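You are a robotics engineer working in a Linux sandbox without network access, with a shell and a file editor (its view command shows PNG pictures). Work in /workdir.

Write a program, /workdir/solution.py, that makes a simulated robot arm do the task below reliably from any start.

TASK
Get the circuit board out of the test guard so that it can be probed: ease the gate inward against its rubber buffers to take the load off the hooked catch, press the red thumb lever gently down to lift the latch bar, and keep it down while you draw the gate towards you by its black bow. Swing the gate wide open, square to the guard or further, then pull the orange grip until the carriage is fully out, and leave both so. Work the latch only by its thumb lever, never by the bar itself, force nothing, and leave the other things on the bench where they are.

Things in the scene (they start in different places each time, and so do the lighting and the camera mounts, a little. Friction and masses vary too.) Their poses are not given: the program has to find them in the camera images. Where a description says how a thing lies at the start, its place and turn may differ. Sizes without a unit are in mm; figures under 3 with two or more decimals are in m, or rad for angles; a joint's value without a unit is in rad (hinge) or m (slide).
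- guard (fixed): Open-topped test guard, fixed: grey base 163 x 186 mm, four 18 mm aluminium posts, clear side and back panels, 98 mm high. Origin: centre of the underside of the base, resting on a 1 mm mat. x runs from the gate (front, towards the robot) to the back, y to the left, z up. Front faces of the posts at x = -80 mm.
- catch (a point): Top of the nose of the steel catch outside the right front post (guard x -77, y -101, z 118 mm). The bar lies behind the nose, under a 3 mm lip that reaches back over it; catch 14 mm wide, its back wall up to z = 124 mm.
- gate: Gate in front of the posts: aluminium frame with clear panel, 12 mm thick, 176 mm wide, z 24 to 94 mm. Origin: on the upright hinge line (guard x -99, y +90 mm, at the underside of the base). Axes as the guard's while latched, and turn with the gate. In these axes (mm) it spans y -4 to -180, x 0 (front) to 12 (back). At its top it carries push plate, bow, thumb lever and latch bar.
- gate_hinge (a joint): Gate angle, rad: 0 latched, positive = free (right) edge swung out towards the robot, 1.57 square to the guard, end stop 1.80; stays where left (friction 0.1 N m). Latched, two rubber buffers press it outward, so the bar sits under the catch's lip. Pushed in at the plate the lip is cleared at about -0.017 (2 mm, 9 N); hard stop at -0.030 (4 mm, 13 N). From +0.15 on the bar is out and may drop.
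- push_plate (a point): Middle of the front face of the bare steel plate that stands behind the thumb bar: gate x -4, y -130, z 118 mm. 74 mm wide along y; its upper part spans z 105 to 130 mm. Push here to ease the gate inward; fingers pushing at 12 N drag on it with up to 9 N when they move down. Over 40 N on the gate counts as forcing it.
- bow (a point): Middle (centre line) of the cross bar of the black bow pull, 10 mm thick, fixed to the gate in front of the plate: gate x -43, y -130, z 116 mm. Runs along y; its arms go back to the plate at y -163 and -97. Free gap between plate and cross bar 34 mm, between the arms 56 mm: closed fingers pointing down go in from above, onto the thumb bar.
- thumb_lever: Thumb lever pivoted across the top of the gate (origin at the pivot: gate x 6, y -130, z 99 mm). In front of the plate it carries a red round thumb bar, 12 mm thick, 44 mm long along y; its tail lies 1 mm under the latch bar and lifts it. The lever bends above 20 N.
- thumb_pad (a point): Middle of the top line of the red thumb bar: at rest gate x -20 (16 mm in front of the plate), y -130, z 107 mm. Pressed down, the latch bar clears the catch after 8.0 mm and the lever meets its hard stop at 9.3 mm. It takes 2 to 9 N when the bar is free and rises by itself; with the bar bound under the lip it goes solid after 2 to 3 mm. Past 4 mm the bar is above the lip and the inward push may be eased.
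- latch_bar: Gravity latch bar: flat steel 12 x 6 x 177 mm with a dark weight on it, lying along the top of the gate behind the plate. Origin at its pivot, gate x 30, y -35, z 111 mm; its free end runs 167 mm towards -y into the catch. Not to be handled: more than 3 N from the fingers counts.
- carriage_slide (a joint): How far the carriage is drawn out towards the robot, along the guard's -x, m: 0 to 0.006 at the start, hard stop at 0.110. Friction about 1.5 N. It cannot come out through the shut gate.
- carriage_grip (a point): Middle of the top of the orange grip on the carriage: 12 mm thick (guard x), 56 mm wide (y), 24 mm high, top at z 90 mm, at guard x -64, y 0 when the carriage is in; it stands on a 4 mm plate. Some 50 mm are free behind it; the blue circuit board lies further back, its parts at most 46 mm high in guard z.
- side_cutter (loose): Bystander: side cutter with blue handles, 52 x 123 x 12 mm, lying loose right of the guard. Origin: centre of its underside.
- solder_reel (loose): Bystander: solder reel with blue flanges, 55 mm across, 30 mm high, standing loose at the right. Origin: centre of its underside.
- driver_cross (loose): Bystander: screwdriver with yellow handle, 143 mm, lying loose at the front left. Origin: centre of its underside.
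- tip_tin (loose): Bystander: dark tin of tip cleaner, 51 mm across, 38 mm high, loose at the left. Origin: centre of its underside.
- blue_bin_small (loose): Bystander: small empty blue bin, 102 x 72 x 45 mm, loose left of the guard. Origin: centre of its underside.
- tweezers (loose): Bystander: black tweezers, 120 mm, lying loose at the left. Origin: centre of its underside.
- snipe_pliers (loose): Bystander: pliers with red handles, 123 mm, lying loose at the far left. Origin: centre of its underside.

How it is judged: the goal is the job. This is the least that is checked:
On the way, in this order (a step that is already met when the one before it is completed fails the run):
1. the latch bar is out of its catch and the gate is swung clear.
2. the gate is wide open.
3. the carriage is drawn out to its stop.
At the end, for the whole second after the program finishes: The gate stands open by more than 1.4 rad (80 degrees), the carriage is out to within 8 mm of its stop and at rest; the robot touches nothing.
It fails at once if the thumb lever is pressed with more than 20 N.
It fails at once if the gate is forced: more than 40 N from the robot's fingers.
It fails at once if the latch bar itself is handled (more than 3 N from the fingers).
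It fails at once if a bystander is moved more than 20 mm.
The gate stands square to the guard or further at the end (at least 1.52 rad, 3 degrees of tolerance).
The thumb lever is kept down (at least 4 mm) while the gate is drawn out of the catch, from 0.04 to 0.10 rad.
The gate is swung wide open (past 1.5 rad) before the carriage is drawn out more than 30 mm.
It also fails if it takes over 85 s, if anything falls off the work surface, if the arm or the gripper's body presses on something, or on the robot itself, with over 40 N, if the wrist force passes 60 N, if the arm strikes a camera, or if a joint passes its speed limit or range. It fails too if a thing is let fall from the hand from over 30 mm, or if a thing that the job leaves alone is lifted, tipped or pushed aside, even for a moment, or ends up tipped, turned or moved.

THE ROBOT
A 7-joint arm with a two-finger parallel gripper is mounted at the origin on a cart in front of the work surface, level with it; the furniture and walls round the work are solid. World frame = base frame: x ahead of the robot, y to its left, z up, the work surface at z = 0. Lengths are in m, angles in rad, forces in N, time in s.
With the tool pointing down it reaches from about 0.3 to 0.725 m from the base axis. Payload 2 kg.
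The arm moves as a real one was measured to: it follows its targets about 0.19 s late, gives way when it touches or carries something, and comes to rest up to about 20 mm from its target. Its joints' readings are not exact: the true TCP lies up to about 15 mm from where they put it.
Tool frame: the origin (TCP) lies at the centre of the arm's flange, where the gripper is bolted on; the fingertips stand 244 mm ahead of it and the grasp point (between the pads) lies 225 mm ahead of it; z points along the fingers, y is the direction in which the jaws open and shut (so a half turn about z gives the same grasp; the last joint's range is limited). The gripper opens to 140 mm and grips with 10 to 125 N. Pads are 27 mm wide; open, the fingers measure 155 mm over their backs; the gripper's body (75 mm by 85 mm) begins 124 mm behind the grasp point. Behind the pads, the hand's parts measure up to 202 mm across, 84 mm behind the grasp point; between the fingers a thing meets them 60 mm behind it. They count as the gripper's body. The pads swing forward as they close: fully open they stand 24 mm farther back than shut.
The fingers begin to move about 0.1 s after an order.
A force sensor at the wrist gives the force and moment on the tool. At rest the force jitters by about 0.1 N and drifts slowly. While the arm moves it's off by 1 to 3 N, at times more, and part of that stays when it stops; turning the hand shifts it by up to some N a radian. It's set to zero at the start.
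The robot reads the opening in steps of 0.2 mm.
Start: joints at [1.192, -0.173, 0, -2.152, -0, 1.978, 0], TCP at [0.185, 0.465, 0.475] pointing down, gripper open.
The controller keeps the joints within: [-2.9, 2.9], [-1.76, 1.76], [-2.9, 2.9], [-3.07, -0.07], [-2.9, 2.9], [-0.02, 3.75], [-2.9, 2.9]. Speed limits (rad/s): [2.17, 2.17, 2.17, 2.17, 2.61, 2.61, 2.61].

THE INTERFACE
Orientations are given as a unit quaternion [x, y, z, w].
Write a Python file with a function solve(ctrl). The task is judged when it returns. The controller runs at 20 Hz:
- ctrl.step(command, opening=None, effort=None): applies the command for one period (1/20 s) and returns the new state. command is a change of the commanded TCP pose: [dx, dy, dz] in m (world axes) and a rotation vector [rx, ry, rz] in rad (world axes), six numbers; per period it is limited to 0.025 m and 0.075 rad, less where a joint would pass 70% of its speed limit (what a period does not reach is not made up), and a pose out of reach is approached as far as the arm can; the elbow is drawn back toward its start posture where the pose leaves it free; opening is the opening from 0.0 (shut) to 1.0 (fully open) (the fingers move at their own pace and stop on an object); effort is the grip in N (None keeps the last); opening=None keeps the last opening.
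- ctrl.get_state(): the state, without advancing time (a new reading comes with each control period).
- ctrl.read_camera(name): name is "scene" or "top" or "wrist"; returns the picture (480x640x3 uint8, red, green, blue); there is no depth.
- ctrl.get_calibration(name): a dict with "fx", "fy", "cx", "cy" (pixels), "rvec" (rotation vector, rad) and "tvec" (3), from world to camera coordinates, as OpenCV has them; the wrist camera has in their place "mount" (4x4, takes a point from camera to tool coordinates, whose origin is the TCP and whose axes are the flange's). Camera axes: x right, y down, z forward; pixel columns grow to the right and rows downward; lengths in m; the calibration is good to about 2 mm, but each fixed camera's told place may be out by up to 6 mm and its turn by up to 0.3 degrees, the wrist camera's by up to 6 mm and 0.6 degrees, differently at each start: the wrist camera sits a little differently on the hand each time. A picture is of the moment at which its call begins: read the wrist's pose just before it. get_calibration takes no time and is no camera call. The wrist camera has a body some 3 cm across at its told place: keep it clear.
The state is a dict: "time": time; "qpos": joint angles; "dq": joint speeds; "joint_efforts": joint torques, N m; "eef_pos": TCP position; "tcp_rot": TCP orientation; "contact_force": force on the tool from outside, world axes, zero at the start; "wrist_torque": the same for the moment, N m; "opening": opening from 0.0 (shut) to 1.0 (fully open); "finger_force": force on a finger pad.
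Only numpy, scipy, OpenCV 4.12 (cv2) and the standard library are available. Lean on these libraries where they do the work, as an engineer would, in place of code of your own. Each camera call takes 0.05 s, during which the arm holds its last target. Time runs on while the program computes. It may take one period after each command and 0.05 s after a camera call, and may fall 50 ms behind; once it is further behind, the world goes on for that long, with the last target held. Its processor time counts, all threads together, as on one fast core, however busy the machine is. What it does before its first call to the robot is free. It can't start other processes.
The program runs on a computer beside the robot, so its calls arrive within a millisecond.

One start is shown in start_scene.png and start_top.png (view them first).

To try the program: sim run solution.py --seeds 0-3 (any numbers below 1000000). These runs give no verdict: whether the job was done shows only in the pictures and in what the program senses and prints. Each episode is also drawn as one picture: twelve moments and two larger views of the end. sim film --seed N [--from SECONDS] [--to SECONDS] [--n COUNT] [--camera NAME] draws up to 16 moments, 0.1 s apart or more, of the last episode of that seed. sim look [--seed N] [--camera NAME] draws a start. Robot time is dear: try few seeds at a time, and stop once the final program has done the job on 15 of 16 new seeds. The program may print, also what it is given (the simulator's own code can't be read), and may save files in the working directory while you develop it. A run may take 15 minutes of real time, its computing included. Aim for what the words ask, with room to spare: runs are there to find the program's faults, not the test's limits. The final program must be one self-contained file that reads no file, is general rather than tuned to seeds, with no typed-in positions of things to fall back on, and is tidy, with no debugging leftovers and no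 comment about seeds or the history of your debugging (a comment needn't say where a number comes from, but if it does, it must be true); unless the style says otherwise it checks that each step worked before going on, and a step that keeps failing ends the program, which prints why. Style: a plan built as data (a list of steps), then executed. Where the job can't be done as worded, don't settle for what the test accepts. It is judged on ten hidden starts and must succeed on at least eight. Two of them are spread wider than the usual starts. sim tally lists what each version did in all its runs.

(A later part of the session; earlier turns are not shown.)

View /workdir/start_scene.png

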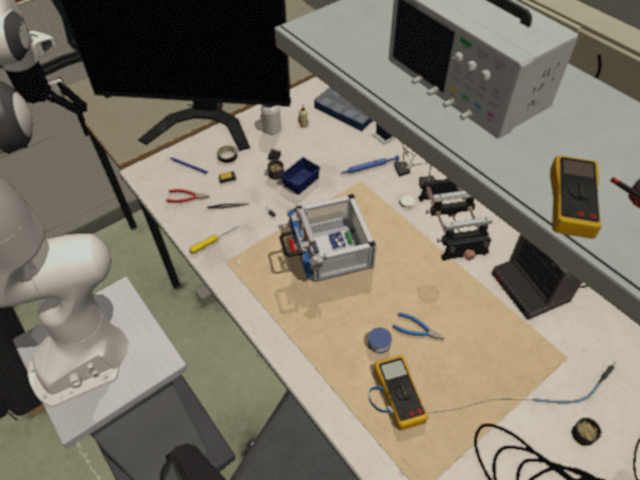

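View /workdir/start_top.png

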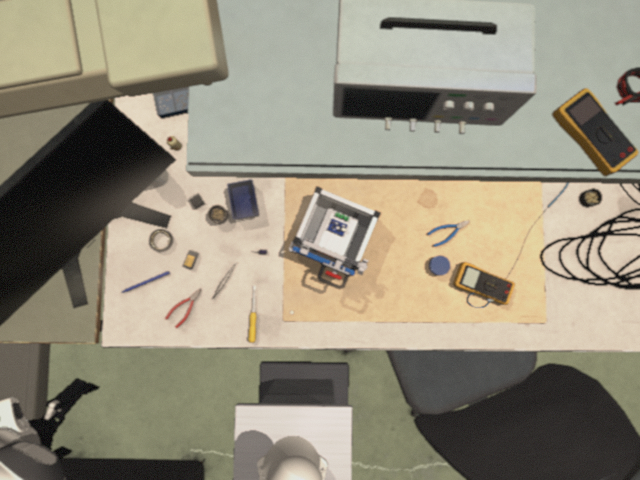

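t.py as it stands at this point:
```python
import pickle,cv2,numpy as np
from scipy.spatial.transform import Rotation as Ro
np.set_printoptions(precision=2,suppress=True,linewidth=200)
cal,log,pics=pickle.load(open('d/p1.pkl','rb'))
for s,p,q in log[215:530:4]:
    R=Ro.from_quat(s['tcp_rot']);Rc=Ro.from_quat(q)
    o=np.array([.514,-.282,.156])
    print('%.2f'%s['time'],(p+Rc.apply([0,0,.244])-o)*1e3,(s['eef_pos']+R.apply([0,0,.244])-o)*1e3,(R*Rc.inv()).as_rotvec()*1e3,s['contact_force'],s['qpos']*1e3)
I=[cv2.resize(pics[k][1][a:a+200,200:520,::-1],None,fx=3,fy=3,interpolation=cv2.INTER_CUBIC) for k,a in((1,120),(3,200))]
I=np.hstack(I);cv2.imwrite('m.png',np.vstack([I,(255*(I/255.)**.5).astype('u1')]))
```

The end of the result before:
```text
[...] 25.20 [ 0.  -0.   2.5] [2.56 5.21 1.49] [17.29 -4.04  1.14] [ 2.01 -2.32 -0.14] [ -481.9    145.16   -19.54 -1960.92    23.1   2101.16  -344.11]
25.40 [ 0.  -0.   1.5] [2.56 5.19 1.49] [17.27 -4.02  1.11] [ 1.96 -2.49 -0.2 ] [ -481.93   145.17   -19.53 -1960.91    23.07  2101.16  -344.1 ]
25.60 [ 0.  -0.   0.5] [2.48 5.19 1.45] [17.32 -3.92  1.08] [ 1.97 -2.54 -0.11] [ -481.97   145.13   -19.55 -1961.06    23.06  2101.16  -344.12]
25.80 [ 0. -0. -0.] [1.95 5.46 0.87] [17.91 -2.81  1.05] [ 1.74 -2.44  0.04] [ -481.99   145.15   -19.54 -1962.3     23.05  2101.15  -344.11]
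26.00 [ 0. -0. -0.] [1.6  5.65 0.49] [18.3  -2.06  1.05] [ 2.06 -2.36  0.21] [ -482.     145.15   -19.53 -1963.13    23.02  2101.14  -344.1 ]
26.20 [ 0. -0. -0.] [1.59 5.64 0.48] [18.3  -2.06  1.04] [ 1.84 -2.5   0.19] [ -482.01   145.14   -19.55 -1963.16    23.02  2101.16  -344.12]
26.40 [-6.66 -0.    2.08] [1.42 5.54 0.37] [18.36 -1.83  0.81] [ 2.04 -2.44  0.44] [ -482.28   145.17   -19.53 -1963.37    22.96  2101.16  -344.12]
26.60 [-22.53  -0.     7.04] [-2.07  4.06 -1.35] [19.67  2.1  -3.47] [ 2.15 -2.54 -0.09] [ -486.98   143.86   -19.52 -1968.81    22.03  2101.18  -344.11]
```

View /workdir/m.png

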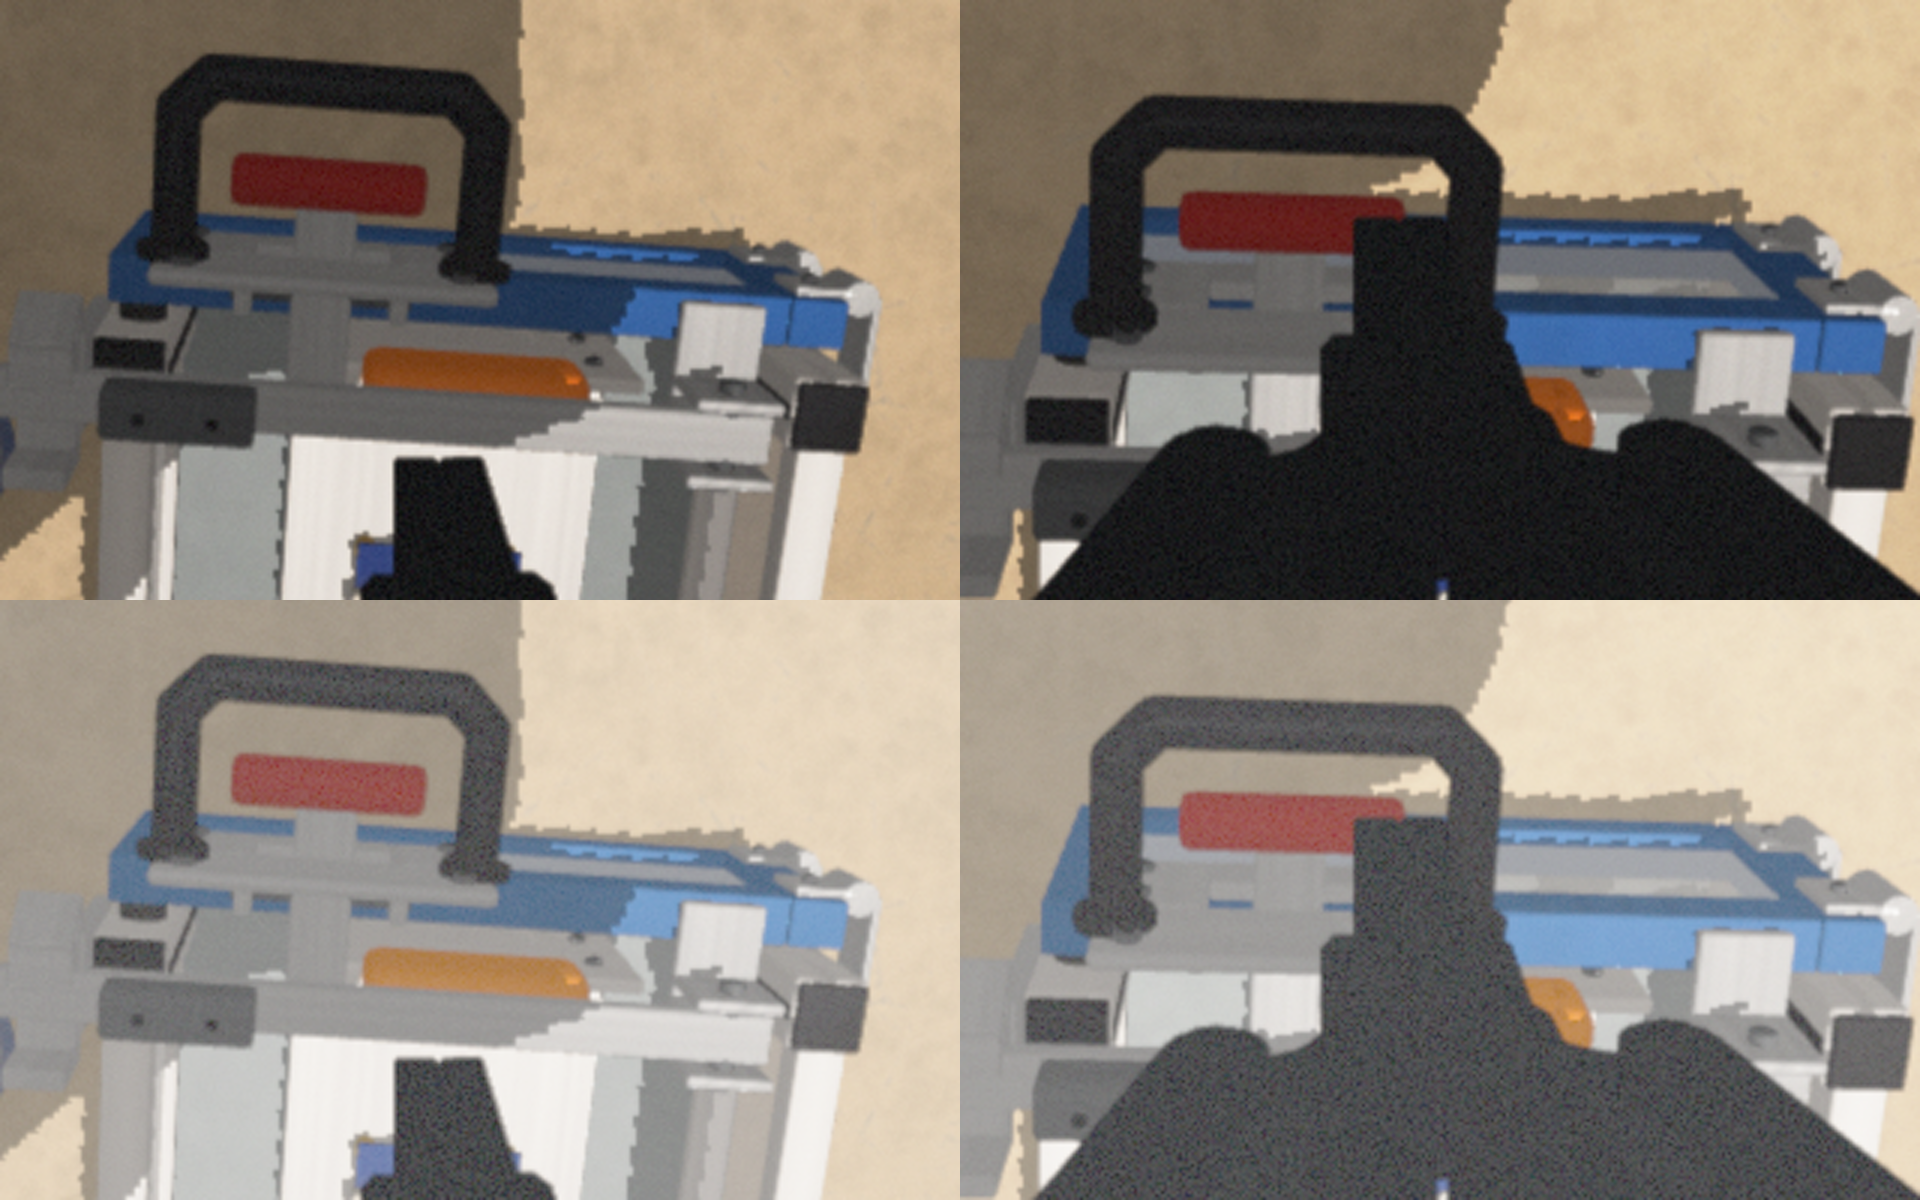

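```bash
cd /workdir; cat > kin.py <<'E'
import numpy as np
from scipy.spatial.transform import Rotation as Ro
DH=[(0,.333,0),(0,0,-1),(0,.316,1),(.0825,0,1),(-.0825,.384,-1),(0,0,1),(.088,.107,1)]
def fk(q):
    T=np.eye(4);O=[];Z=[]
    for (a,d,al),t in zip(DH,q):
        ca,sa=np.cos(al*np.pi/2),np.sin(al*np.pi/2);c,s=np.cos(t),np.sin(t)
        T=T@np.array([[c,-s,0,a],[s*ca,c*ca,-sa,-d*sa],[s*sa,c*sa,ca,d*ca],[0,0,0,1]])
        O.append(T[:3,3]);Z.append(T[:3,2])
    O=np.array(O);Z=np.array(Z)
    return T,np.r_[np.cross(Z,T[:3,3]-O).T,Z.T]
E
cat > t.py <<'E'
import pickle,cv2,numpy as np
from kin import *
np.set_printoptions(precision=2,suppress=True,linewidth=200)
cal,log,pics=pickle.load(open('d/p1.pkl','rb'))
s=log[100][0];T,J=fk(s['qpos']);print(T[:3,3]-s['eef_pos'],(Ro.from_matrix(T[:3,:3]).inv()*Ro.from_quat(s['tcp_rot'])).as_rotvec())
Q=np.array([l[0]['qpos'] for l in log]);V=np.gradient(Q,axis=0)*20
for k in list(range(0,230,4))+list(range(520,len(log),4)):
    s,p,q=log[k]
    T,J=fk(s['qpos']);e=np.r_[p-s['eef_pos'],(Ro.from_quat(q)*Ro.from_quat(s['tcp_rot']).inv()).as_rotvec()]
    print('%.2f'%s['time'],(np.linalg.pinv(J)@e-.19*V[k])*1e3,V[k]*1e3)
E
python3 t.py
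```

```text
[ 0. -0. -0.] [0. 0. 0.]
0.05 [-0.27 -0.83 -0.18 -0.86 -0.04  0.11  0.22] [-0.05  0.11 -0.45 -0.08 -0.1  -0.35 -0.42]
0.25 [ -6.47 -19.33  -4.67 -19.09  -1.22   1.79   3.14] [ 0.03 -0.07 -7.75 -9.06  0.13  0.    0.07]
0.45 [-13.17 -52.67   0.11 -43.61  -5.04   5.57  10.49] [-15.98 -33.23 -77.23 -77.45  -0.01  -0.07  -0.09]
0.65 [ -4.12 -57.86  -1.48 -50.11 -12.44   8.95  19.86] [-106.6  -195.58  -94.75 -212.86    0.01    0.01    0.02]
0.85 [ -1.68 -52.78   0.74 -48.32 -22.95   7.93  28.35] [-167.41 -318.78 -119.9  -309.38   -8.31   -0.05   -0.06]
1.05 [ -1.37 -50.63   3.14 -43.44 -19.31   0.79  33.81] [-228.85 -375.26 -147.83 -354.1   -78.31   -0.03    0.02]
1.25 [ -0.2  -49.6    4.3  -36.78 -17.75 -11.92  33.36] [-301.24 -393.2  -176.26 -353.77 -122.22   -3.01    0.13]
1.45 [  2.12 -46.45   3.19 -31.96 -16.52 -11.65  24.05] [-378.05 -379.11 -204.59 -302.56 -162.57  -61.28   -0.05]
1.65 [  6.41 -40.37  -1.84 -25.4  -16.29 -14.5    4.46] [-448.13 -321.16 -230.65 -226.94 -194.56  -66.88   -0.03]
1.85 [ 13.94 -33.25 -10.21 -16.74 -20.27 -20.22  -4.16] [-506.3  -209.05 -252.56 -129.11 -195.45  -37.33  -86.91]
2.05 [ 21.97 -24.8  -14.64  -7.62 -25.68 -23.42   4.25] [-542.19  -53.93 -269.19  -12.49 -166.24    0.04 -185.66]
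2.25 [ 27.59  14.26 -19.76  27.83 -28.11  -9.92   2.52] [-522.11    4.47 -270.78   21.   -126.12    0.09 -199.96]
2.45 [ 35.51  43.76 -28.09  37.41 -35.41  -0.49   2.65] [-468.62  182.16 -256.63  196.32  -37.6    55.55 -211.45]
2.65 [ 40.77  40.81 -34.04  38.69 -23.34  -7.27  -0.81] [-395.26  400.9  -232.88  328.25    0.06  118.22 -198.36]
2.85 [ 47.72  36.36 -41.85  40.26  -1.43  -7.63  -8.48] [-334.8   509.45 -196.78  408.97   80.4   104.33 -183.55]
3.05 [ 51.12  35.14 -46.25  39.3   -7.42  -5.49  -9.61] [-312.35  551.84 -136.94  462.68  242.19   58.27 -202.87]
3.25 [ 49.31  34.29 -46.61  37.62  -1.26  -4.15 -15.86] [-308.13  547.74  -66.57  479.02  287.6     7.43 -181.8 ]
3.45 [ 42.81  31.1  -42.67  36.94   6.67 -13.96 -22.08] [-303.08  501.48   -0.84  452.1   273.12    0.11 -139.82]
3.65 [ 30.06  24.45 -26.7   35.87  13.1  -28.67 -23.38] [-252.35  416.17    5.79  387.69  215.2    -0.03  -97.78]
3.85 [ 34.42  16.98 -32.82  32.92  17.92 -40.27 -26.52] [-261.4   290.84  112.88  284.15  127.76   -0.05  -37.22]
4.05 [ 31.78   8.05 -32.98  25.91  19.51 -39.75 -28.27] [-212.85  146.48  159.96  152.38   37.51  -17.73   -0.23]
4.25 [ 25.55  14.29 -32.81  31.44  19.98 -37.1  -24.83] [-164.86   22.78  169.84   34.94   -0.11  -13.71   -0.15]
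4.45 [ 23.52  16.27 -30.77  32.76  15.75 -36.72 -21.88] [-152.05    0.06  156.57   10.46    0.11   -5.2    -0.07]
4.65 [ 22.54  14.89 -28.6   32.84  11.99 -37.29 -19.16] [-142.93    0.13  145.      3.55    0.11   -0.02   -0.12]
4.85 [ 21.14  13.76 -26.66  32.25   8.52 -37.24 -16.76] [-131.94   -0.1   134.78    3.26    0.11    0.07    0.02]
5.10 [ 28.89  13.48 -33.75  32.4    5.02 -37.43 -13.99] [-168.99   -0.05  172.27    4.22    0.03    0.06    0.07]
5.30 [ 16.76  30.03 -20.28  49.61   9.24 -40.35 -11.06] [-98.91   9.12 111.46  28.56  -0.06 -10.11  -0.1 ]
5.50 [ 16.06  37.17 -21.18  54.75  16.95 -41.3   -6.08] [-93.18  98.24 125.85 141.67  -0.09 -33.88  -0.1 ]
5.70 [ 13.02  30.98 -20.27  50.57  22.65 -42.19   0.21] [-83.33 176.4  124.   224.98   4.96 -50.49  -0.05]
5.90 [ 11.02  20.7  -18.89  41.43  18.9  -41.07   6.49] [-78.96 183.18 111.79 233.4   20.27 -57.04  -0.09]
6.10 [ 10.33   9.45 -17.64  28.91  17.45 -37.85  10.51] [-77.31 117.83  93.63 152.53   1.7  -40.44  -0.12]
6.30 [ 11.22  12.79 -15.37  33.11  13.82 -37.58  13.17] [-76.87  25.6   76.8   38.93  -0.11 -15.37  -0.  ]
6.50 [ 11.41  15.87 -14.14  35.31  10.13 -37.14  15.63] [-69.81   0.02  70.51   9.18   0.06  -6.16  -0.01]
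6.70 [ 10.75  15.29 -13.59  35.59   6.81 -37.67  17.82] [-61.29   0.09  66.08   2.14  -0.08  -0.27   0.16]
6.90 [ 10.58  14.84 -13.08  35.41   3.74 -37.62  19.86] [-56.84   0.06  61.06   1.38   0.15   0.1   -0.04]
7.15 [ 14.44  13.54 -16.64  33.03   0.2  -36.37  21.48] [-73.03  -0.09  77.25   2.02   0.06  -0.09   1.94]
7.35 [  8.95  -3.28 -11.73  -4.34  -3.7  -14.8   18.96] [-48.13   0.99  41.39  -0.17   0.14  -0.04   0.14]
7.55 [ 11.63 -32.45 -10.82 -47.25  -8.82  24.06  12.69] [-62.85  -0.06  28.29 -95.02   0.01  -0.12   0.12]
7.75 [ 13.75 -51.73  -9.65 -55.8  -13.64  28.09   5.05] [ -68.11  -41.24   22.64 -244.28   -0.    143.7     0.08]
7.95 [ 13.33 -42.08  -8.93 -39.2  -17.4   18.64  -0.76] [ -61.63 -109.39   25.05 -290.86   -0.16  169.04   -0.  ]
8.15 [ 12.08 -27.25  -8.22 -20.11 -16.34  12.66  -1.55] [ -48.79  -95.57   33.37 -188.13  -10.38   94.27   -0.12]
8.35 [  9.27 -25.31  -8.86 -25.19 -17.14  17.04  -0.6 ] [-33.79 -37.1   40.37 -44.61  -5.03  17.71   0.09]
8.55 [  8.29 -27.44  -8.62 -29.01 -17.38  18.22   0.15] [-31.89  -6.35  36.53  -4.98  -4.4    3.23   0.08]
8.75 [  8.42 -28.5   -7.99 -29.24 -17.43  18.04   0.82] [-32.71   0.01  32.86  -1.61  -4.48   1.72   0.03]
8.95 [  8.   -28.58  -7.52 -29.46 -17.58  18.14   1.46] [-29.91   0.06  30.63   0.08  -4.08   0.46  -0.01]
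9.20 [  9.54 -28.55  -9.22 -29.66 -17.49  18.38   2.16] [-37.91   0.06  39.39  -0.02  -4.8    0.5    0.04]
9.40 [  6.65 -26.04  -6.24 -30.95 -17.73  21.07   2.29] [-22.73   0.14  23.97 -13.21  -2.28  17.82  -0.04]
9.60 [  6.72 -21.3   -6.38 -25.96 -17.39  19.75   2.28] [-23.56  -0.03  24.83 -48.32  -2.17  53.25   0.03]
9.80 [  6.28 -15.9   -6.13 -19.05 -17.12  17.52   2.36] [-21.89   0.09  23.51 -65.87  -1.87  70.08  -0.06]
10.00 [  5.77 -11.57  -5.9  -13.41 -16.95  15.55   2.56] [-19.98  -0.01  21.88 -59.21  -2.03  62.74   0.01]
10.20 [  5.41 -10.31  -5.66 -10.72 -17.02  14.19   3.03] [-18.51  -0.13  19.97 -31.82  -2.52  32.53   0.04]
10.40 [  5.2  -10.36  -5.36 -13.56 -17.26  16.69   3.51] [-17.4    0.08  18.06  -1.73  -2.17   3.54  -0.02]
10.60 [  4.97 -10.38  -5.1  -13.85 -17.34  16.91   3.91] [-15.9    0.04  16.65  -0.1   -2.34   0.7   -0.07]
10.80 [  4.86 -10.42  -4.9  -13.85 -17.41  16.94   4.27] [-15.11   0.04  15.48  -0.15  -2.28   0.29   0.05]
11.00 [  4.66 -10.42  -4.69 -13.88 -17.52  16.96   4.64] [-13.88  -0.1   14.34  -0.02  -2.06   0.03  -0.15]
11.25 [  5.54  -9.85  -5.39 -13.05 -17.45  16.71   5.2 ] [-17.75   0.01  18.45   0.13  -2.57   0.13   0.01]
11.45 [  4.24  -7.33  -3.99  -9.57 -17.72  15.44   6.21] [-9.05  0.1  12.37 -0.08 -1.12  1.41 -0.02]
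11.65 [  4.1   -4.8   -4.15  -6.17 -17.78  14.11   7.23] [-8.13  0.18 12.8   0.08 -1.17  1.98 -0.05]
26.25 [  1.46  -3.72  -2.97  -7.37 -19.21  10.84   9.19] [-0.02  0.29  0.2   0.19  0.06  0.02  0.12]
26.45 [  0.09 -30.88  -5.96 -32.61 -18.66  11.98   1.46] [-13.87  -0.12  -0.05 -13.46  -2.81   0.09   0.06]
26.65 [  2.96 -59.88  -8.83 -55.6  -16.73  13.81 -12.42] [ -53.49  -82.38   -0.16 -110.34  -10.6    -0.      0.03]
26.85 [  3.66 -48.35  -8.52 -48.72 -15.75  12.67 -20.7 ] [ -70.39 -241.54   -5.37 -230.14  -10.68    0.01  -33.06]
27.05 [  1.42 -28.66  -2.9  -31.06 -17.52   8.29 -14.04] [ -51.4  -268.32  -28.24 -245.06   -3.96    0.05  -70.68]
27.25 [  1.73 -12.68  -1.76 -13.01 -18.13   5.41 -11.89] [ -29.89 -168.74  -11.79 -158.89   -1.73    0.11  -39.29]
27.45 [ -2.56 -19.77  -2.46 -16.58 -18.43   4.9  -16.03] [ -0.01 -31.45  -0.11 -38.58  -0.03   0.01  -1.34]
27.65 [ -2.6  -24.62  -2.48 -19.76 -18.44   4.85 -16.16] [ 0.06  0.03 -0.05 -5.86 -0.14  0.14 -0.22]
27.85 [ -2.59 -24.64  -2.48 -20.52 -18.5    4.88 -16.15] [ 0.06  0.02 -0.02  0.02  0.07 -0.   -0.08]
28.05 [ -2.55 -24.6   -2.45 -20.55 -18.48   4.9  -16.09] [-0.11 -0.1  -0.13  0.17 -0.05 -0.16 -0.29]
28.30 [ -2.49 -24.59  -2.42 -20.52 -18.47   4.92 -13.17] [-0.44 -0.2  -0.13 -0.04  0.02 -0.06 -0.27]
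28.50 [  0.04 -24.69  -1.72 -20.78 -18.1    5.52  50.08] [-13.52  -0.14   0.03   0.02  -0.09   0.04   5.48]
28.70 [  1.8  -24.87   0.75 -21.1  -17.54   6.48  58.7 ] [-15.13   0.1   -0.    -0.     0.1   -0.05 456.24]
28.90 [ -0.76 -24.95   1.57 -21.31 -17.13   7.01  49.34] [ -0.44  -0.07   0.12  -0.02  -0.22   0.03 806.89]
29.10 [ -0.5  -25.02   1.82 -21.42 -16.95   7.32  43.85] [  -2.42    0.06    0.16   -0.16   -0.03    0.03 1020.58]
29.30 [  2.03 -25.04  -0.21 -21.52 -16.8    7.51  38.32] [ -14.71   -0.13   12.79   -0.03   -0.07   -0.12 1136.88]
29.50 [  2.67 -25.08  -1.42 -21.51 -16.71   7.43  31.73] [ -18.03    0.19   19.09    0.01    0.19    0.16 1159.95]
29.70 [  2.4  -25.    -1.23 -21.42 -16.64   7.26  25.11] [ -16.53   -0.06   16.97   -0.02   -0.02   -0.03 1086.32]
29.90 [  1.91 -24.97  -0.59 -21.31 -16.19   6.85  18.18] [-12.96   0.16  12.39   0.14  -2.03   0.14 918.84]
30.10 [  1.29 -24.83   0.16 -21.1  -16.08   6.32  10.88] [ -7.81  -0.01   7.1    0.18  -1.6   -0.02 657.2 ]
30.30 [  0.66 -24.72   1.03 -20.78 -16.57   5.64   6.41] [ -1.97   0.01   0.99  -0.09  -0.14   0.15 301.21]
30.50 [  0.71 -24.68   1.15 -20.66 -16.72   5.41  24.51] [-0.91  0.11  0.07  0.01 -0.16 -0.06 52.77]
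30.70 [  0.65 -24.65   1.21 -20.62 -16.75   5.36  28.28] [-0.16 -0.13 -0.09 -0.1  -0.12 -0.06  8.48]
30.90 [  0.61 -24.64   1.17 -20.63 -16.79   5.34  28.91] [ 0.01 -0.13  0.03  0.02  0.05  0.1   1.24]
31.10 [  0.61 -24.66   1.18 -20.64 -16.75   5.36  28.99] [ 0.03 -0.05 -0.01  0.02 -0.11  0.01  0.22]
```

```bash
cd /workdir; cat > t.py <<'E'
import pickle,cv2,numpy as np
from kin import *
np.set_printoptions(precision=2,suppress=True,linewidth=200)
cal,log,pics=pickle.load(open('d/p1.pkl','rb'))
Q=np.array([l[0]['qpos'] for l in log]);V=np.gradient(Q,axis=0)*20
TA=np.array([l[0]['joint_efforts'] for l in log])
for lag in (0,1,2,3):
  E=[];D=[]
  for k in range(len(log)):
    s=log[k][0];_,p,q=log[max(k-lag,0)]
    T,J=fk(s['qpos']);e=np.r_[p-s['eef_pos'],(Ro.from_quat(q)*Ro.from_quat(s['tcp_rot']).inv()).as_rotvec()]
    E.append(e);D.append(np.linalg.pinv(J)@e)
  E=np.array(E);D=np.array(D)
  sl=slice(200,525)
  A=np.c_[D[sl][:,[1,3,5]],Q[sl][:,[1,3]],np.ones(325)]
  x,res,*_=np.linalg.lstsq(A,TA[sl][:,[1,3,5]],rcond=None);print(lag,x.T,np.sqrt(res/325))
J=fk(Q[300])[1]
print((np.diag([40,30,50,25,35,25,10])+J.T@np.diag([400]*3+[15]*3)@J)[np.ix_([1,3,5],[1,3,5])])
print((np.diag([40,30,50,25,35,25,10])+J.T@np.diag([750]*3+[15]*3)@J)[np.ix_([1,3,5],[1,3,5])])
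for k in list(range(4,230,4))+list(range(230,520,10))+list(range(520,len(log),4)):
    J=fk(Q[k])[1];K=np.diag([40,30,50,25,35,25,10])+J.T@np.diag([750]*3+[15]*3)@J
    print('%.2f'%log[k][0]['time'],K@(D[k]-0.03*V[k]),V[k]*1e3,TA[k])
E
python3 t.py
```

```text
0 [[ 175.91 -110.47  -34.21  -17.89   -9.51  -52.4 ]
 [ -81.01  108.11   12.19    6.44    0.8    24.48]
 [ -23.8    31.98   39.77    4.39   -3.42   -4.68]] [0.09 0.07 0.02]
1 [[ 170.89 -104.05  -27.44  -26.18   -5.13  -42.62]
 [-101.52  130.04   30.33   -3.84    5.8    35.64]
 [ -24.77   33.18   40.94    3.2    -2.85   -3.39]] [0.05 0.05 0.02]
2 [[ 167.37 -100.29  -22.92  -34.42    0.41  -30.56]
 [-121.79  151.34   47.88  -14.14   11.02   47.23]
 [ -25.58   34.07   41.85    2.     -2.12   -1.78]] [0.05 0.04 0.02]
3 [[ 164.66  -97.82  -19.18  -43.23    6.25  -17.83]
 [-141.13  171.6    64.52  -23.77   15.41   57.1 ]
 [ -26.29   34.8    42.66    0.72   -1.34   -0.07]] [0.07 0.04 0.02]
[[ 185.33 -116.9   -32.62]
 [-116.9   146.14   41.04]
 [ -32.62   41.04   47.68]]
[[ 308.11 -206.08  -48.06]
 [-206.08  239.01   63.83]
 [ -48.06   63.83   54.39]]
0.25 [-0.41 -0.3  -0.42 -0.11 -0.04 -0.05  0.04] [ 0.03 -0.07 -7.75 -9.06  0.13  0.    0.07] [ -0.8  -26.81  -1.02  23.83   0.61   2.57   0.07]
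0.45 [-1.57 -2.82 -1.5  -0.25 -0.22 -0.18  0.2 ] [-15.98 -33.23 -77.23 -77.45  -0.01  -0.07  -0.09] [ -1.87 -28.91  -1.28  23.82   0.43   2.57   0.22]
0.65 [-1.49 -4.63 -1.38 -0.54 -0.4  -0.29  0.34] [-106.6  -195.58  -94.75 -212.86    0.01    0.01    0.02] [ -1.66 -28.48  -1.01  23.98   0.17   2.51   0.26]
0.85 [-1.18 -4.48 -0.81 -1.34 -0.72 -0.48  0.44] [-167.41 -318.78 -119.9  -309.38   -8.31   -0.05   -0.06] [ -1.46 -25.97  -0.69  23.83  -0.31   2.35   0.33]
1.05 [-1.05 -4.09 -0.38 -1.83 -0.77 -0.72  0.56] [-228.85 -375.26 -147.83 -354.1   -78.31   -0.03    0.02] [ -1.42 -23.14  -0.33  23.82  -0.3    2.09   0.43]
1.25 [-0.99 -3.94 -0.06 -1.94 -0.69 -1.06  0.61] [-301.24 -393.2  -176.26 -353.77 -122.22   -3.01    0.13] [ -1.38 -20.25   0.18  23.91  -0.31   1.74   0.38]
1.45 [-0.98 -3.76  0.08 -1.79 -0.64 -1.2   0.51] [-378.05 -379.11 -204.59 -302.56 -162.57  -61.28   -0.05] [ -1.31 -17.4    0.85  24.    -0.28   1.73   0.19]
1.65 [-0.97 -3.31 -0.06 -1.61 -0.67 -1.21  0.19] [-448.13 -321.16 -230.65 -226.94 -194.56  -66.88   -0.03] [ -1.25 -14.64   1.68  24.    -0.29   1.73  -0.26]
1.85 [-1.01 -2.75 -0.5  -1.26 -0.81 -1.22 -0.18] [-506.3  -209.05 -252.56 -129.11 -195.45  -37.33  -86.91] [ -1.22 -12.46   2.47  23.9   -0.28   1.79  -0.61]
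2.05 [-1.07 -2.11 -0.69 -0.74 -0.92 -1.17 -0.24] [-542.19  -53.93 -269.19  -12.49 -166.24    0.04 -185.66] [ -1.04 -11.27   3.4   23.85  -0.25   1.85  -0.58]
2.25 [-1.06 -1.36 -0.8   1.76 -1.08 -0.19 -0.24] [-522.11    4.47 -270.78   21.   -126.12    0.09 -199.96] [ -0.91 -10.01   4.38  25.78  -0.22   2.82  -0.59]
2.45 [-0.69  1.15 -1.17  2.91 -1.34  0.72 -0.23] [-468.62  182.16 -256.63  196.32  -37.6    55.55 -211.45] [-0.69 -8.7   5.17 25.48 -0.22  3.3  -0.58]
2.65 [-0.38  2.54 -1.48  2.96 -1.19  0.83 -0.23] [-395.26  400.9  -232.88  328.25    0.06  118.22 -198.36] [ -0.74 -10.39   5.47  25.16   0.29   3.2   -0.53]
2.85 [ 0.08  2.65 -1.69  3.3  -0.24  0.9  -0.24] [-334.8   509.45 -196.78  408.97   80.4   104.33 -183.55] [ -0.79 -13.33   5.36  25.25   1.42   3.18  -0.6 ]
3.05 [ 0.12  2.7  -1.72  3.55  0.01  0.99 -0.29] [-312.35  551.84 -136.94  462.68  242.19   58.27 -202.87] [ -0.85 -16.51   4.61  25.37   1.34   3.21  -0.57]
3.25 [ 0.03  2.73 -1.58  3.56  0.18  1.03 -0.34] [-308.13  547.74  -66.57  479.02  287.6     7.43 -181.8 ] [ -0.81 -19.93   3.4   25.46   1.29   3.22  -0.56]
3.45 [-0.24  2.52 -1.43  3.49  0.38  0.84 -0.39] [-303.08  501.48   -0.84  452.1   273.12    0.11 -139.82] [ -0.98 -23.43   1.94  25.57   1.32   2.91  -0.52]
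3.65 [ 0.01  1.88 -0.59  3.49  0.59  0.38 -0.43] [-252.35  416.17    5.79  387.69  215.2    -0.03  -97.78] [ -0.99 -26.77   1.85  25.72   1.31   2.44  -0.53]
3.85 [ 0.39  1.04 -0.04  3.44  0.77 -0.15 -0.45] [-261.4   290.84  112.88  284.15  127.76   -0.05  -37.22] [ -0.67 -29.44   1.04  25.8    1.3    1.95  -0.54]
4.05 [-0.03 -0.01 -0.33  3.35  0.82 -0.48 -0.46] [-212.85  146.48  159.96  152.38   37.51  -17.73   -0.23] [ -0.79 -31.54   0.15  25.84   1.3    1.78  -0.54]
4.25 [-0.23 -0.81 -0.51  3.02  0.72 -0.55 -0.42] [-164.86   22.78  169.84   34.94   -0.11  -13.71   -0.15] [ -1.17 -32.3   -0.34  25.98   1.18   1.82  -0.41]
4.45 [-0.46 -0.78 -0.75  2.76  0.53 -0.56 -0.37] [-152.05    0.06  156.57   10.46    0.11   -5.2    -0.07] [ -1.27 -32.59  -0.3   25.95   1.     1.84  -0.37]
4.65 [-0.42 -0.9  -0.71  2.75  0.37 -0.57 -0.34] [-142.93    0.13  145.      3.55    0.11   -0.02   -0.12] [ -1.2  -33.08  -0.16  26.01   0.91   1.81  -0.34]
4.85 [-0.4  -1.05 -0.69  2.79  0.22 -0.56 -0.31] [-131.94   -0.1   134.78    3.26    0.11    0.07    0.02] [ -1.2  -33.45  -0.07  26.02   0.76   1.84  -0.3 ]
5.10 [-0.34 -1.2  -0.77  2.81  0.05 -0.57 -0.27] [-168.99   -0.05  172.27    4.22    0.03    0.06    0.07] [ -1.16 -33.87  -0.04  26.01   0.62   1.83  -0.29]
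5.30 [-0.39 -0.85 -0.64  2.77  0.01 -0.56 -0.23] [-98.91   9.12 111.46  28.56  -0.06 -10.11  -0.1 ] [ -1.08 -33.48   0.26  26.21   0.65   1.89  -0.23]
5.50 [-0.19  0.46 -0.39  2.81  0.27 -0.52 -0.11] [-93.18  98.24 125.85 141.67  -0.09 -33.88  -0.1 ] [ -1.05 -33.6    0.27  26.09   0.97   1.86  -0.04]
5.70 [-0.31  0.83 -0.42  3.03  0.66 -0.5   0.08] [-83.33 176.4  124.   224.98   4.96 -50.49  -0.05] [ -1.29 -35.06  -0.11  25.97   1.34   1.86   0.16]
5.90 [-0.51  0.33 -0.57  3.32  0.79 -0.49  0.26] [-78.96 183.18 111.79 233.4   20.27 -57.04  -0.09] [ -1.45 -37.    -0.47  26.03   1.28   1.82   0.34]
6.10 [-0.54 -0.43 -0.61  3.37  0.83 -0.52  0.4 ] [-77.31 117.83  93.63 152.53   1.7  -40.44  -0.12] [ -1.54 -38.54  -0.62  25.98   1.27   1.78   0.43]
6.30 [-0.5  -1.14 -0.63  3.06  0.71 -0.57  0.45] [-76.87  25.6   76.8   38.93  -0.11 -15.37  -0.  ] [ -1.35 -38.99  -0.45  26.15   1.1    1.82   0.41]
6.50 [-0.17 -0.97 -0.36  2.79  0.57 -0.58  0.46] [-69.81   0.02  70.51   9.18   0.06  -6.16  -0.01] [ -1.2  -38.84  -0.17  26.1    1.01   1.83   0.5 ]
6.70 [-0.13 -0.98 -0.37  2.73  0.42 -0.58  0.49] [-61.29   0.09  66.08   2.14  -0.08  -0.27   0.16] [ -1.25 -38.97  -0.11  26.13   0.84   1.81   0.5 ]
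6.90 [-0.17 -1.06 -0.44  2.76  0.28 -0.57  0.52] [-56.84   0.06  61.06   1.38   0.15   0.1   -0.04] [ -1.28 -39.08  -0.03  26.12   0.71   1.82   0.54]
7.15 [-0.11 -1.15 -0.49  2.78  0.12 -0.57  0.55] [-73.03  -0.09  77.25   2.02   0.06  -0.09   1.94] [ -1.23 -39.16   0.03  26.14   0.59   1.81   0.52]
7.35 [-0.15 -0.92 -0.47  2.12  0.   -0.62  0.55] [-48.13   0.99  41.39  -0.17   0.14  -0.04   0.14] [ -1.46 -38.92  -0.04  24.81   0.42   1.86   0.49]
7.55 [-0.24 -0.93 -0.59 -0.49 -0.22 -0.47  0.43] [-62.85  -0.06  28.29 -95.02   0.01  -0.12   0.12] [ -1.44 -39.78   0.1   23.39   0.19   2.6    0.35]
7.75 [ 0.07 -3.96 -0.4  -0.68 -0.46  0.22  0.2 ] [ -68.11  -41.24   22.64 -244.28   -0.    143.7     0.08] [ -1.19 -41.91   0.27  23.99  -0.03   3.2    0.06]
7.95 [ 0.19 -5.16 -0.29 -0.6  -0.73  0.34 -0.02] [ -61.63 -109.39   25.05 -290.86   -0.16  169.04   -0.  ] [ -1.03 -41.29   0.51  24.28  -0.26   3.21  -0.15]
8.15 [ 0.11 -4.55 -0.3  -0.53 -0.87  0.42 -0.16] [ -48.79  -95.57   33.37 -188.13  -10.38   94.27   -0.12] [ -0.95 -39.98   0.7   24.24  -0.33   3.22  -0.23]
8.35 [-0.01 -3.93 -0.37  0.05 -0.89  0.5  -0.15] [-33.79 -37.1   40.37 -44.61  -5.03  17.71   0.09] [ -1.16 -39.16   0.61  23.82  -0.33   3.17  -0.16]
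8.55 [-0.3  -3.54 -0.63 -0.01 -0.92  0.47 -0.12] [-31.89  -6.35  36.53  -4.98  -4.4    3.23   0.08] [ -1.3  -38.99   0.53  23.6   -0.33   3.17  -0.13]
8.75 [-0.29 -3.6  -0.61  0.05 -0.92  0.47 -0.1 ] [-32.71   0.01  32.86  -1.61  -4.48   1.72   0.03] [ -1.25 -39.11   0.61  23.68  -0.32   3.16  -0.13]
8.95 [-0.25 -3.63 -0.56  0.07 -0.92  0.47 -0.09] [-29.91   0.06  30.63   0.08  -4.08   0.46  -0.01] [ -1.26 -39.17   0.64  23.64  -0.33   3.15  -0.11]
9.20 [-0.24 -3.67 -0.58  0.09 -0.92  0.47 -0.07] [-37.91   0.06  39.39  -0.02  -4.8    0.5    0.04] [ -1.21 -39.19   0.67  23.65  -0.3    3.16  -0.1 ]
9.40 [-0.25 -3.57 -0.55  0.04 -0.92  0.45 -0.07] [-22.73   0.14  23.97 -13.21  -2.28  17.82  -0.04] [ -1.26 -38.9    0.69  23.49  -0.35   3.19  -0.08]
9.60 [-0.24 -2.93 -0.53 -0.2  -0.91  0.44 -0.06] [-23.56  -0.03  24.83 -48.32  -2.17  53.25   0.03] [ -1.24 -38.42   0.73  23.47  -0.32   3.18  -0.08]
9.80 [-0.23 -2.2  -0.51 -0.28 -0.9   0.47 -0.06] [-21.89   0.09  23.51 -65.87  -1.87  70.08  -0.06] [ -1.22 -37.93   0.75  23.52  -0.34   3.17  -0.06]
10.00 [-0.24 -1.51 -0.51 -0.27 -0.89  0.51 -0.06] [-19.98  -0.01  21.88 -59.21  -2.03  62.74   0.01] [ -1.26 -37.51   0.82  23.57  -0.34   3.19  -0.08]
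10.20 [-0.26 -1.1  -0.52 -0.21 -0.88  0.55 -0.05] [-18.51  -0.13  19.97 -31.82  -2.52  32.53   0.04] [ -1.26 -37.4    0.8   23.59  -0.36   3.19  -0.07]
10.40 [-0.27 -1.14 -0.53 -0.09 -0.89  0.55 -0.04] [-17.4    0.08  18.06  -1.73  -2.17   3.54  -0.02] [ -1.23 -37.41   0.88  23.47  -0.33   3.2   -0.08]
10.60 [-0.27 -1.13 -0.52 -0.1  -0.89  0.54 -0.03] [-15.9    0.04  16.65  -0.1   -2.34   0.7   -0.07] [ -1.26 -37.36   0.88  23.44  -0.38   3.23  -0.07]
10.80 [-0.26 -1.14 -0.51 -0.1  -0.89  0.54 -0.02] [-15.11   0.04  15.48  -0.15  -2.28   0.29   0.05] [ -1.25 -37.36   0.86  23.44  -0.39   3.2   -0.05]
11.00 [-0.26 -1.15 -0.51 -0.1  -0.89  0.54 -0.02] [-13.88  -0.1   14.34  -0.02  -2.06   0.03  -0.15] [ -1.24 -37.39   0.91  23.42  -0.34   3.2   -0.01]
11.25 [-0.25 -1.16 -0.51 -0.09 -0.89  0.54 -0.01] [-17.75   0.01  18.45   0.13  -2.57   0.13   0.01] [ -1.26 -37.37   0.89  23.45  -0.35   3.21  -0.02]
11.45 [-0.22 -1.1  -0.46  0.03 -0.89  0.55  0.  ] [-9.05  0.1  12.37 -0.08 -1.12  1.41 -0.02] [ -1.21 -37.32   0.97  23.6   -0.35   3.17  -0.01]
11.65 [-0.25 -0.97 -0.5   0.24 -0.88  0.58  0.03] [-8.13  0.18 12.8   0.08 -1.17  1.98 -0.05] [ -1.27 -37.15   0.92  23.75  -0.35   3.16   0.03]
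11.75 [-0.25 -0.9  -0.5   0.35 -0.88  0.6   0.04] [-7.92 -0.13 12.57  0.   -1.08  1.71  0.11] [ -1.28 -37.15   0.94  23.82  -0.38   3.18   0.03]
12.25 [-0.23 -0.57 -0.49  0.91 -0.87  0.68  0.1 ] [-6.23 -0.01 10.13 -0.05 -0.75  1.95  0.25] [ -1.26 -36.89   0.98  24.22  -0.35   3.15   0.08]
12.75 [-0.22 -0.25 -0.49  1.46 -0.86  0.76  0.16] [-4.39  0.12  8.29 -0.13 -0.59  1.77  0.02] [ -1.23 -36.65   1.    24.6   -0.38   3.2    0.13]
13.25 [-0.21 -0.17 -0.49  2.16 -0.85  0.84  0.21] [-2.89  3.81  6.59 -0.11 -0.53  4.19  0.25] [ -1.24 -36.55   1.01  25.11  -0.38   3.16   0.19]
13.75 [-0.19 -0.26 -0.48  2.37 -0.85  0.87  0.23] [-4.46 -0.02  4.23  0.07 -0.62  0.    0.09] [ -1.26 -36.61   1.05  25.13  -0.34   3.18   0.19]
14.25 [-0.19 -0.51 -0.46  1.9  -0.86  0.77  0.19] [-6.18 -0.16  2.13 -0.08 -0.98 -0.04  0.08] [ -1.25 -36.85   1.04  24.73  -0.36   3.15   0.13]
14.75 [-0.2  -0.81 -0.46  1.29 -0.87  0.65  0.15] [-5.47 -0.02  1.86 -0.06 -0.86 -0.01 -0.15] [ -1.26 -37.12   1.05  24.34  -0.34   3.12   0.11]
15.25 [-0.2  -1.1  -0.46  0.69 -0.88  0.52  0.11] [-5.41  0.    1.62  0.09 -0.86 -0.03 -0.05] [ -1.26 -37.34   1.06  23.91  -0.34   3.04   0.07]
15.75 [-0.21 -1.41 -0.45  0.09 -0.89  0.4   0.07] [-5.04 -0.01  1.13  0.02 -0.71  0.13  0.08] [ -1.27 -37.61   1.06  23.45  -0.35   3.01   0.05]
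16.25 [-0.23 -1.47 -0.47 -0.02 -0.89  0.38  0.06] [-1.9   0.09  2.51 -0.07 -0.24 -0.14 -0.02] [ -1.24 -37.63   1.07  23.46  -0.36   3.03   0.02]
16.75 [-0.13 -1.74 -0.4  -0.13 -0.89  0.37  0.13] [-0.16 -0.11  6.67 -3.11  0.05  0.03 -0.02] [ -1.18 -37.83   1.08  23.42  -0.33   3.04   0.11]
17.25 [ 0.04 -2.23 -0.26 -0.08 -0.87  0.41  0.22] [-0.08  0.05  6.09 -3.18 -0.03 -0.   -0.06] [ -1.07 -38.16   1.07  23.35  -0.32   3.09   0.21]
17.75 [ 0.24 -2.7  -0.1  -0.04 -0.86  0.44  0.31] [-0.06 -0.    6.08 -3.24 -0.07 -0.12  0.11] [ -0.91 -38.45   1.12  23.39  -0.3    3.12   0.27]
18.25 [ 0.46 -3.18  0.1  -0.   -0.84  0.47  0.39] [ 0.    0.03  5.87 -2.94  0.03 -0.07  0.15] [ -0.74 -38.74   1.14  23.33  -0.33   3.13   0.39]
18.75 [ 0.48 -3.28  0.11  0.02 -0.84  0.48  0.41] [-0.07 -0.01  0.17 -0.13 -0.15 -0.04 -0.06] [ -0.71 -38.78   1.1   23.34  -0.3    3.13   0.37]
19.25 [-0.36 -3.15 -0.7   0.26 -0.89  0.52  0.38] [-0.48  0.07 -0.01  0.11 -0.04  1.06 -0.03] [ -1.28 -38.62   0.52  23.51  -0.34   3.19   0.33]
19.75 [-0.56 -2.97 -0.88  0.57 -0.93  0.57  0.3 ] [-6.82 -0.08  0.12  0.17 -0.01  0.85  0.15] [ -1.23 -38.49   0.48  23.74  -0.36   3.15   0.23]
20.25 [-0.69 -2.78 -0.98  0.86 -0.95  0.6   0.22] [-6.4  -0.07  0.18  0.01 -0.85  1.15  0.24] [ -1.27 -38.36   0.34  23.95  -0.39   3.16   0.17]
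20.75 [-0.79 -2.6  -1.05  1.16 -0.96  0.64  0.13] [-6.52  0.05 -0.02  0.13 -0.74  0.86 -0.03] [ -1.25 -38.17   0.31  24.16  -0.36   3.19   0.1 ]
21.25 [-0.77 -2.57 -1.01  1.22 -0.96  0.65  0.11] [ 0.02 -0.03  0.18 -0.09 -0.03 -0.1  -0.08] [ -1.23 -38.16   0.37  24.17  -0.36   3.19   0.05]
21.75 [-0.77 -3.51 -1.02  1.98 -0.96  0.67  0.12] [-0.02 -0.08  0.04 -0.13 -0.07  0.06 -0.11] [ -1.24 -38.82   0.4   24.7   -0.34   3.1    0.08]
22.25 [-0.76 -4.22 -1.02  2.6  -0.96  0.61  0.12] [-0.14 -7.77 -0.02  0.06 -0.12 -0.16  0.07] [ -1.26 -39.01   0.45  25.03  -0.34   2.98   0.04]
22.75 [-0.76 -4.23 -1.    2.78 -0.96  0.44  0.12] [ 0.15 -6.68 -0.06 -0.18 -0.24 -0.13 -0.04] [ -1.24 -38.89   0.43  25.17  -0.33   2.83   0.07]
23.25 [-0.75 -4.31 -0.99  3.01 -0.97  0.29  0.12] [-0.07 -7.06 -0.01  0.05 -0.07 -0.02 -0.09] [ -1.27 -38.8    0.52  25.31  -0.34   2.68   0.06]
23.75 [-0.74 -4.24 -0.98  3.   -0.97  0.25  0.12] [-0.28  0.1   0.21  0.01 -0.22  0.01  0.02] [ -1.25 -38.72   0.55  25.3   -0.34   2.66   0.05]
24.25 [-0.72 -3.3  -0.95  2.24 -0.96  0.23  0.12] [-0.15 -0.18  0.1   0.11 -0.37 -0.21  0.05] [ -1.26 -38.14   0.54  24.78  -0.41   2.69   0.11]
24.75 [-0.69 -2.13 -0.92  1.29 -0.96  0.22  0.12] [-0.1   0.14 -0.09 -0.02 -0.07 -0.09 -0.01] [ -1.24 -37.45   0.53  24.25  -0.34   2.8    0.08]
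25.25 [-0.66 -0.95 -0.88  0.34 -0.95  0.2   0.11] [-0.2  -0.02 -0.06 -0.   -0.07 -0.05  0.04] [ -1.22 -36.83   0.54  23.67  -0.36   2.81   0.08]
25.75 [-0.64 -0.03 -0.87 -0.32 -0.94  0.26  0.11] [-0.06 -0.   -0.03 -7.36 -0.1  -0.13 -0.02] [ -1.26 -36.35   0.56  23.39  -0.33   2.94   0.07]
26.25 [-0.63 -0.   -0.86 -0.26 -0.94  0.32  0.11] [-0.02  0.29  0.2   0.19  0.06  0.02  0.12] [ -1.24 -36.37   0.56  23.41  -0.36   2.98   0.08]
26.45 [-0.7  -0.71 -0.93 -0.22 -0.95  0.31  0.08] [-13.87  -0.12  -0.05 -13.46  -2.81   0.09   0.06] [ -1.54 -37.58   0.21  23.21  -0.37   2.92  -0.04]
26.65 [-1.13 -4.37 -1.36 -0.1  -1.    0.2  -0.12] [ -53.49  -82.38   -0.16 -110.34  -10.6    -0.      0.03] [ -1.55 -39.89  -0.23  23.46  -0.38   2.91  -0.3 ]
26.85 [-1.37 -5.5  -1.52 -0.63 -1.05 -0.02 -0.41] [ -70.39 -241.54   -5.37 -230.14  -10.68    0.01  -33.06] [ -1.24 -38.19  -0.49  23.44  -0.35   2.72  -0.55]
27.05 [-1.38 -4.4  -1.45 -1.32 -1.09 -0.28 -0.47] [ -51.4  -268.32  -28.24 -245.06   -3.96    0.05  -70.68] [ -1.04 -35.22  -0.35  23.29  -0.35   2.57  -0.54]
27.25 [-1.28 -3.33 -1.33 -1.19 -1.12 -0.31 -0.48] [ -29.89 -168.74  -11.79 -158.89   -1.73    0.11  -39.29] [ -0.8  -33.08  -0.12  23.38  -0.36   2.56  -0.53]
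27.45 [-1.27 -2.62 -1.29 -0.52 -1.13 -0.1  -0.47] [ -0.01 -31.45  -0.11 -38.58  -0.03   0.01  -1.34] [ -1.05 -32.73  -0.2   23.41  -0.36   2.69  -0.54]
27.65 [-1.27 -2.94 -1.29 -0.08 -1.13  0.02 -0.47] [ 0.06  0.03 -0.05 -5.86 -0.14  0.14 -0.22] [ -1.09 -33.05  -0.16  23.46  -0.34   2.77  -0.55]
27.85 [-1.27 -2.97 -1.29 -0.03 -1.13  0.03 -0.47] [ 0.06  0.02 -0.02  0.02  0.07 -0.   -0.08] [ -1.17 -33.05  -0.05  23.42  -0.32   2.73  -0.55]
28.05 [-1.27 -2.97 -1.29 -0.04 -1.13  0.03 -0.47] [-0.11 -0.1  -0.13  0.17 -0.05 -0.16 -0.29] [ -1.21 -33.04   0.    23.41  -0.35   2.74  -0.55]
28.30 [-1.26 -2.97 -1.28 -0.03 -1.13  0.03 -0.47] [-0.44 -0.2  -0.13 -0.04  0.02 -0.06 -0.27] [ -1.26 -33.01   0.05  23.43  -0.36   2.78  -0.55]
28.50 [-1.12 -2.96 -1.15 -0.04 -1.03  0.03 -0.21] [-13.52  -0.14   0.03   0.02  -0.09   0.04   5.48] [ -1.46 -33.02  -0.1   23.38  -0.07   2.76   0.3 ]
28.70 [-0.57 -2.96 -0.55 -0.04 -0.74  0.04  0.48] [-15.13   0.1   -0.    -0.     0.1   -0.05 456.24] [ -1.06 -33.02   0.41  23.39   0.01   2.73   0.6 ]
28.90 [-0.56 -2.97 -0.51 -0.04 -0.65  0.05  0.71] [ -0.44  -0.07   0.12  -0.02  -0.22   0.03 806.89] [ -1.21 -33.     0.66  23.41  -0.09   2.73   0.52]
29.10 [-0.6  -2.96 -0.54 -0.04 -0.6   0.05  0.86] [  -2.42    0.06    0.16   -0.16   -0.03    0.03 1020.58] [ -1.26 -33.03   0.94  23.37  -0.12   2.77   0.53]
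29.30 [-0.5  -2.97 -0.48 -0.04 -0.56  0.06  0.96] [ -14.71   -0.13   12.79   -0.03   -0.07   -0.12 1136.88] [ -1.15 -33.02   1.17  23.38  -0.17   2.75   0.49]
29.50 [-0.55 -2.97 -0.54 -0.04 -0.53  0.06  1.02] [ -18.03    0.19   19.09    0.01    0.19    0.16 1159.95] [ -1.15 -33.04   1.15  23.43  -0.26   2.74   0.48]
29.70 [-0.61 -2.97 -0.6  -0.04 -0.52  0.06  1.05] [ -16.53   -0.06   16.97   -0.02   -0.02   -0.03 1086.32] [ -1.18 -33.     1.14  23.42  -0.33   2.73   0.44]
29.90 [-0.61 -2.97 -0.59 -0.04 -0.51  0.05  1.04] [-12.96   0.16  12.39   0.14  -2.03   0.14 918.84] [ -1.17 -32.97   1.13  23.41  -0.31   2.69   0.4 ]
30.10 [-0.56 -2.96 -0.53 -0.05 -0.5   0.05  1.  ] [ -7.81  -0.01   7.1    0.18  -1.6   -0.02 657.2 ] [ -1.19 -32.99   1.08  23.42  -0.32   2.64   0.43]
30.30 [-0.48 -2.96 -0.44 -0.04 -0.51  0.05  0.93] [ -1.97   0.01   0.99  -0.09  -0.14   0.15 301.21] [ -1.2  -32.94   1.04  23.38  -0.3    2.63   0.45]
30.50 [-0.28 -2.97 -0.24 -0.03 -0.59  0.04  0.67] [-0.91  0.11  0.07  0.01 -0.16 -0.06 52.77] [ -1.26 -32.97   1.02  23.39  -0.26   2.64   0.53]
30.70 [-0.21 -2.97 -0.17 -0.03 -0.62  0.04  0.59] [-0.16 -0.13 -0.09 -0.1  -0.12 -0.06  8.48] [ -1.23 -32.98   0.94  23.41  -0.24   2.63   0.51]
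30.90 [-0.21 -2.97 -0.17 -0.03 -0.62  0.04  0.57] [ 0.01 -0.13  0.03  0.02  0.05  0.1   1.24] [ -1.24 -32.99   0.88  23.41  -0.24   2.66   0.52]
31.10 [-0.2  -2.97 -0.17 -0.03 -0.62  0.04  0.57] [ 0.03 -0.05 -0.01  0.02 -0.11  0.01  0.22] [ -1.2  -32.98   0.85  23.39  -0.26   2.64   0.51]
```

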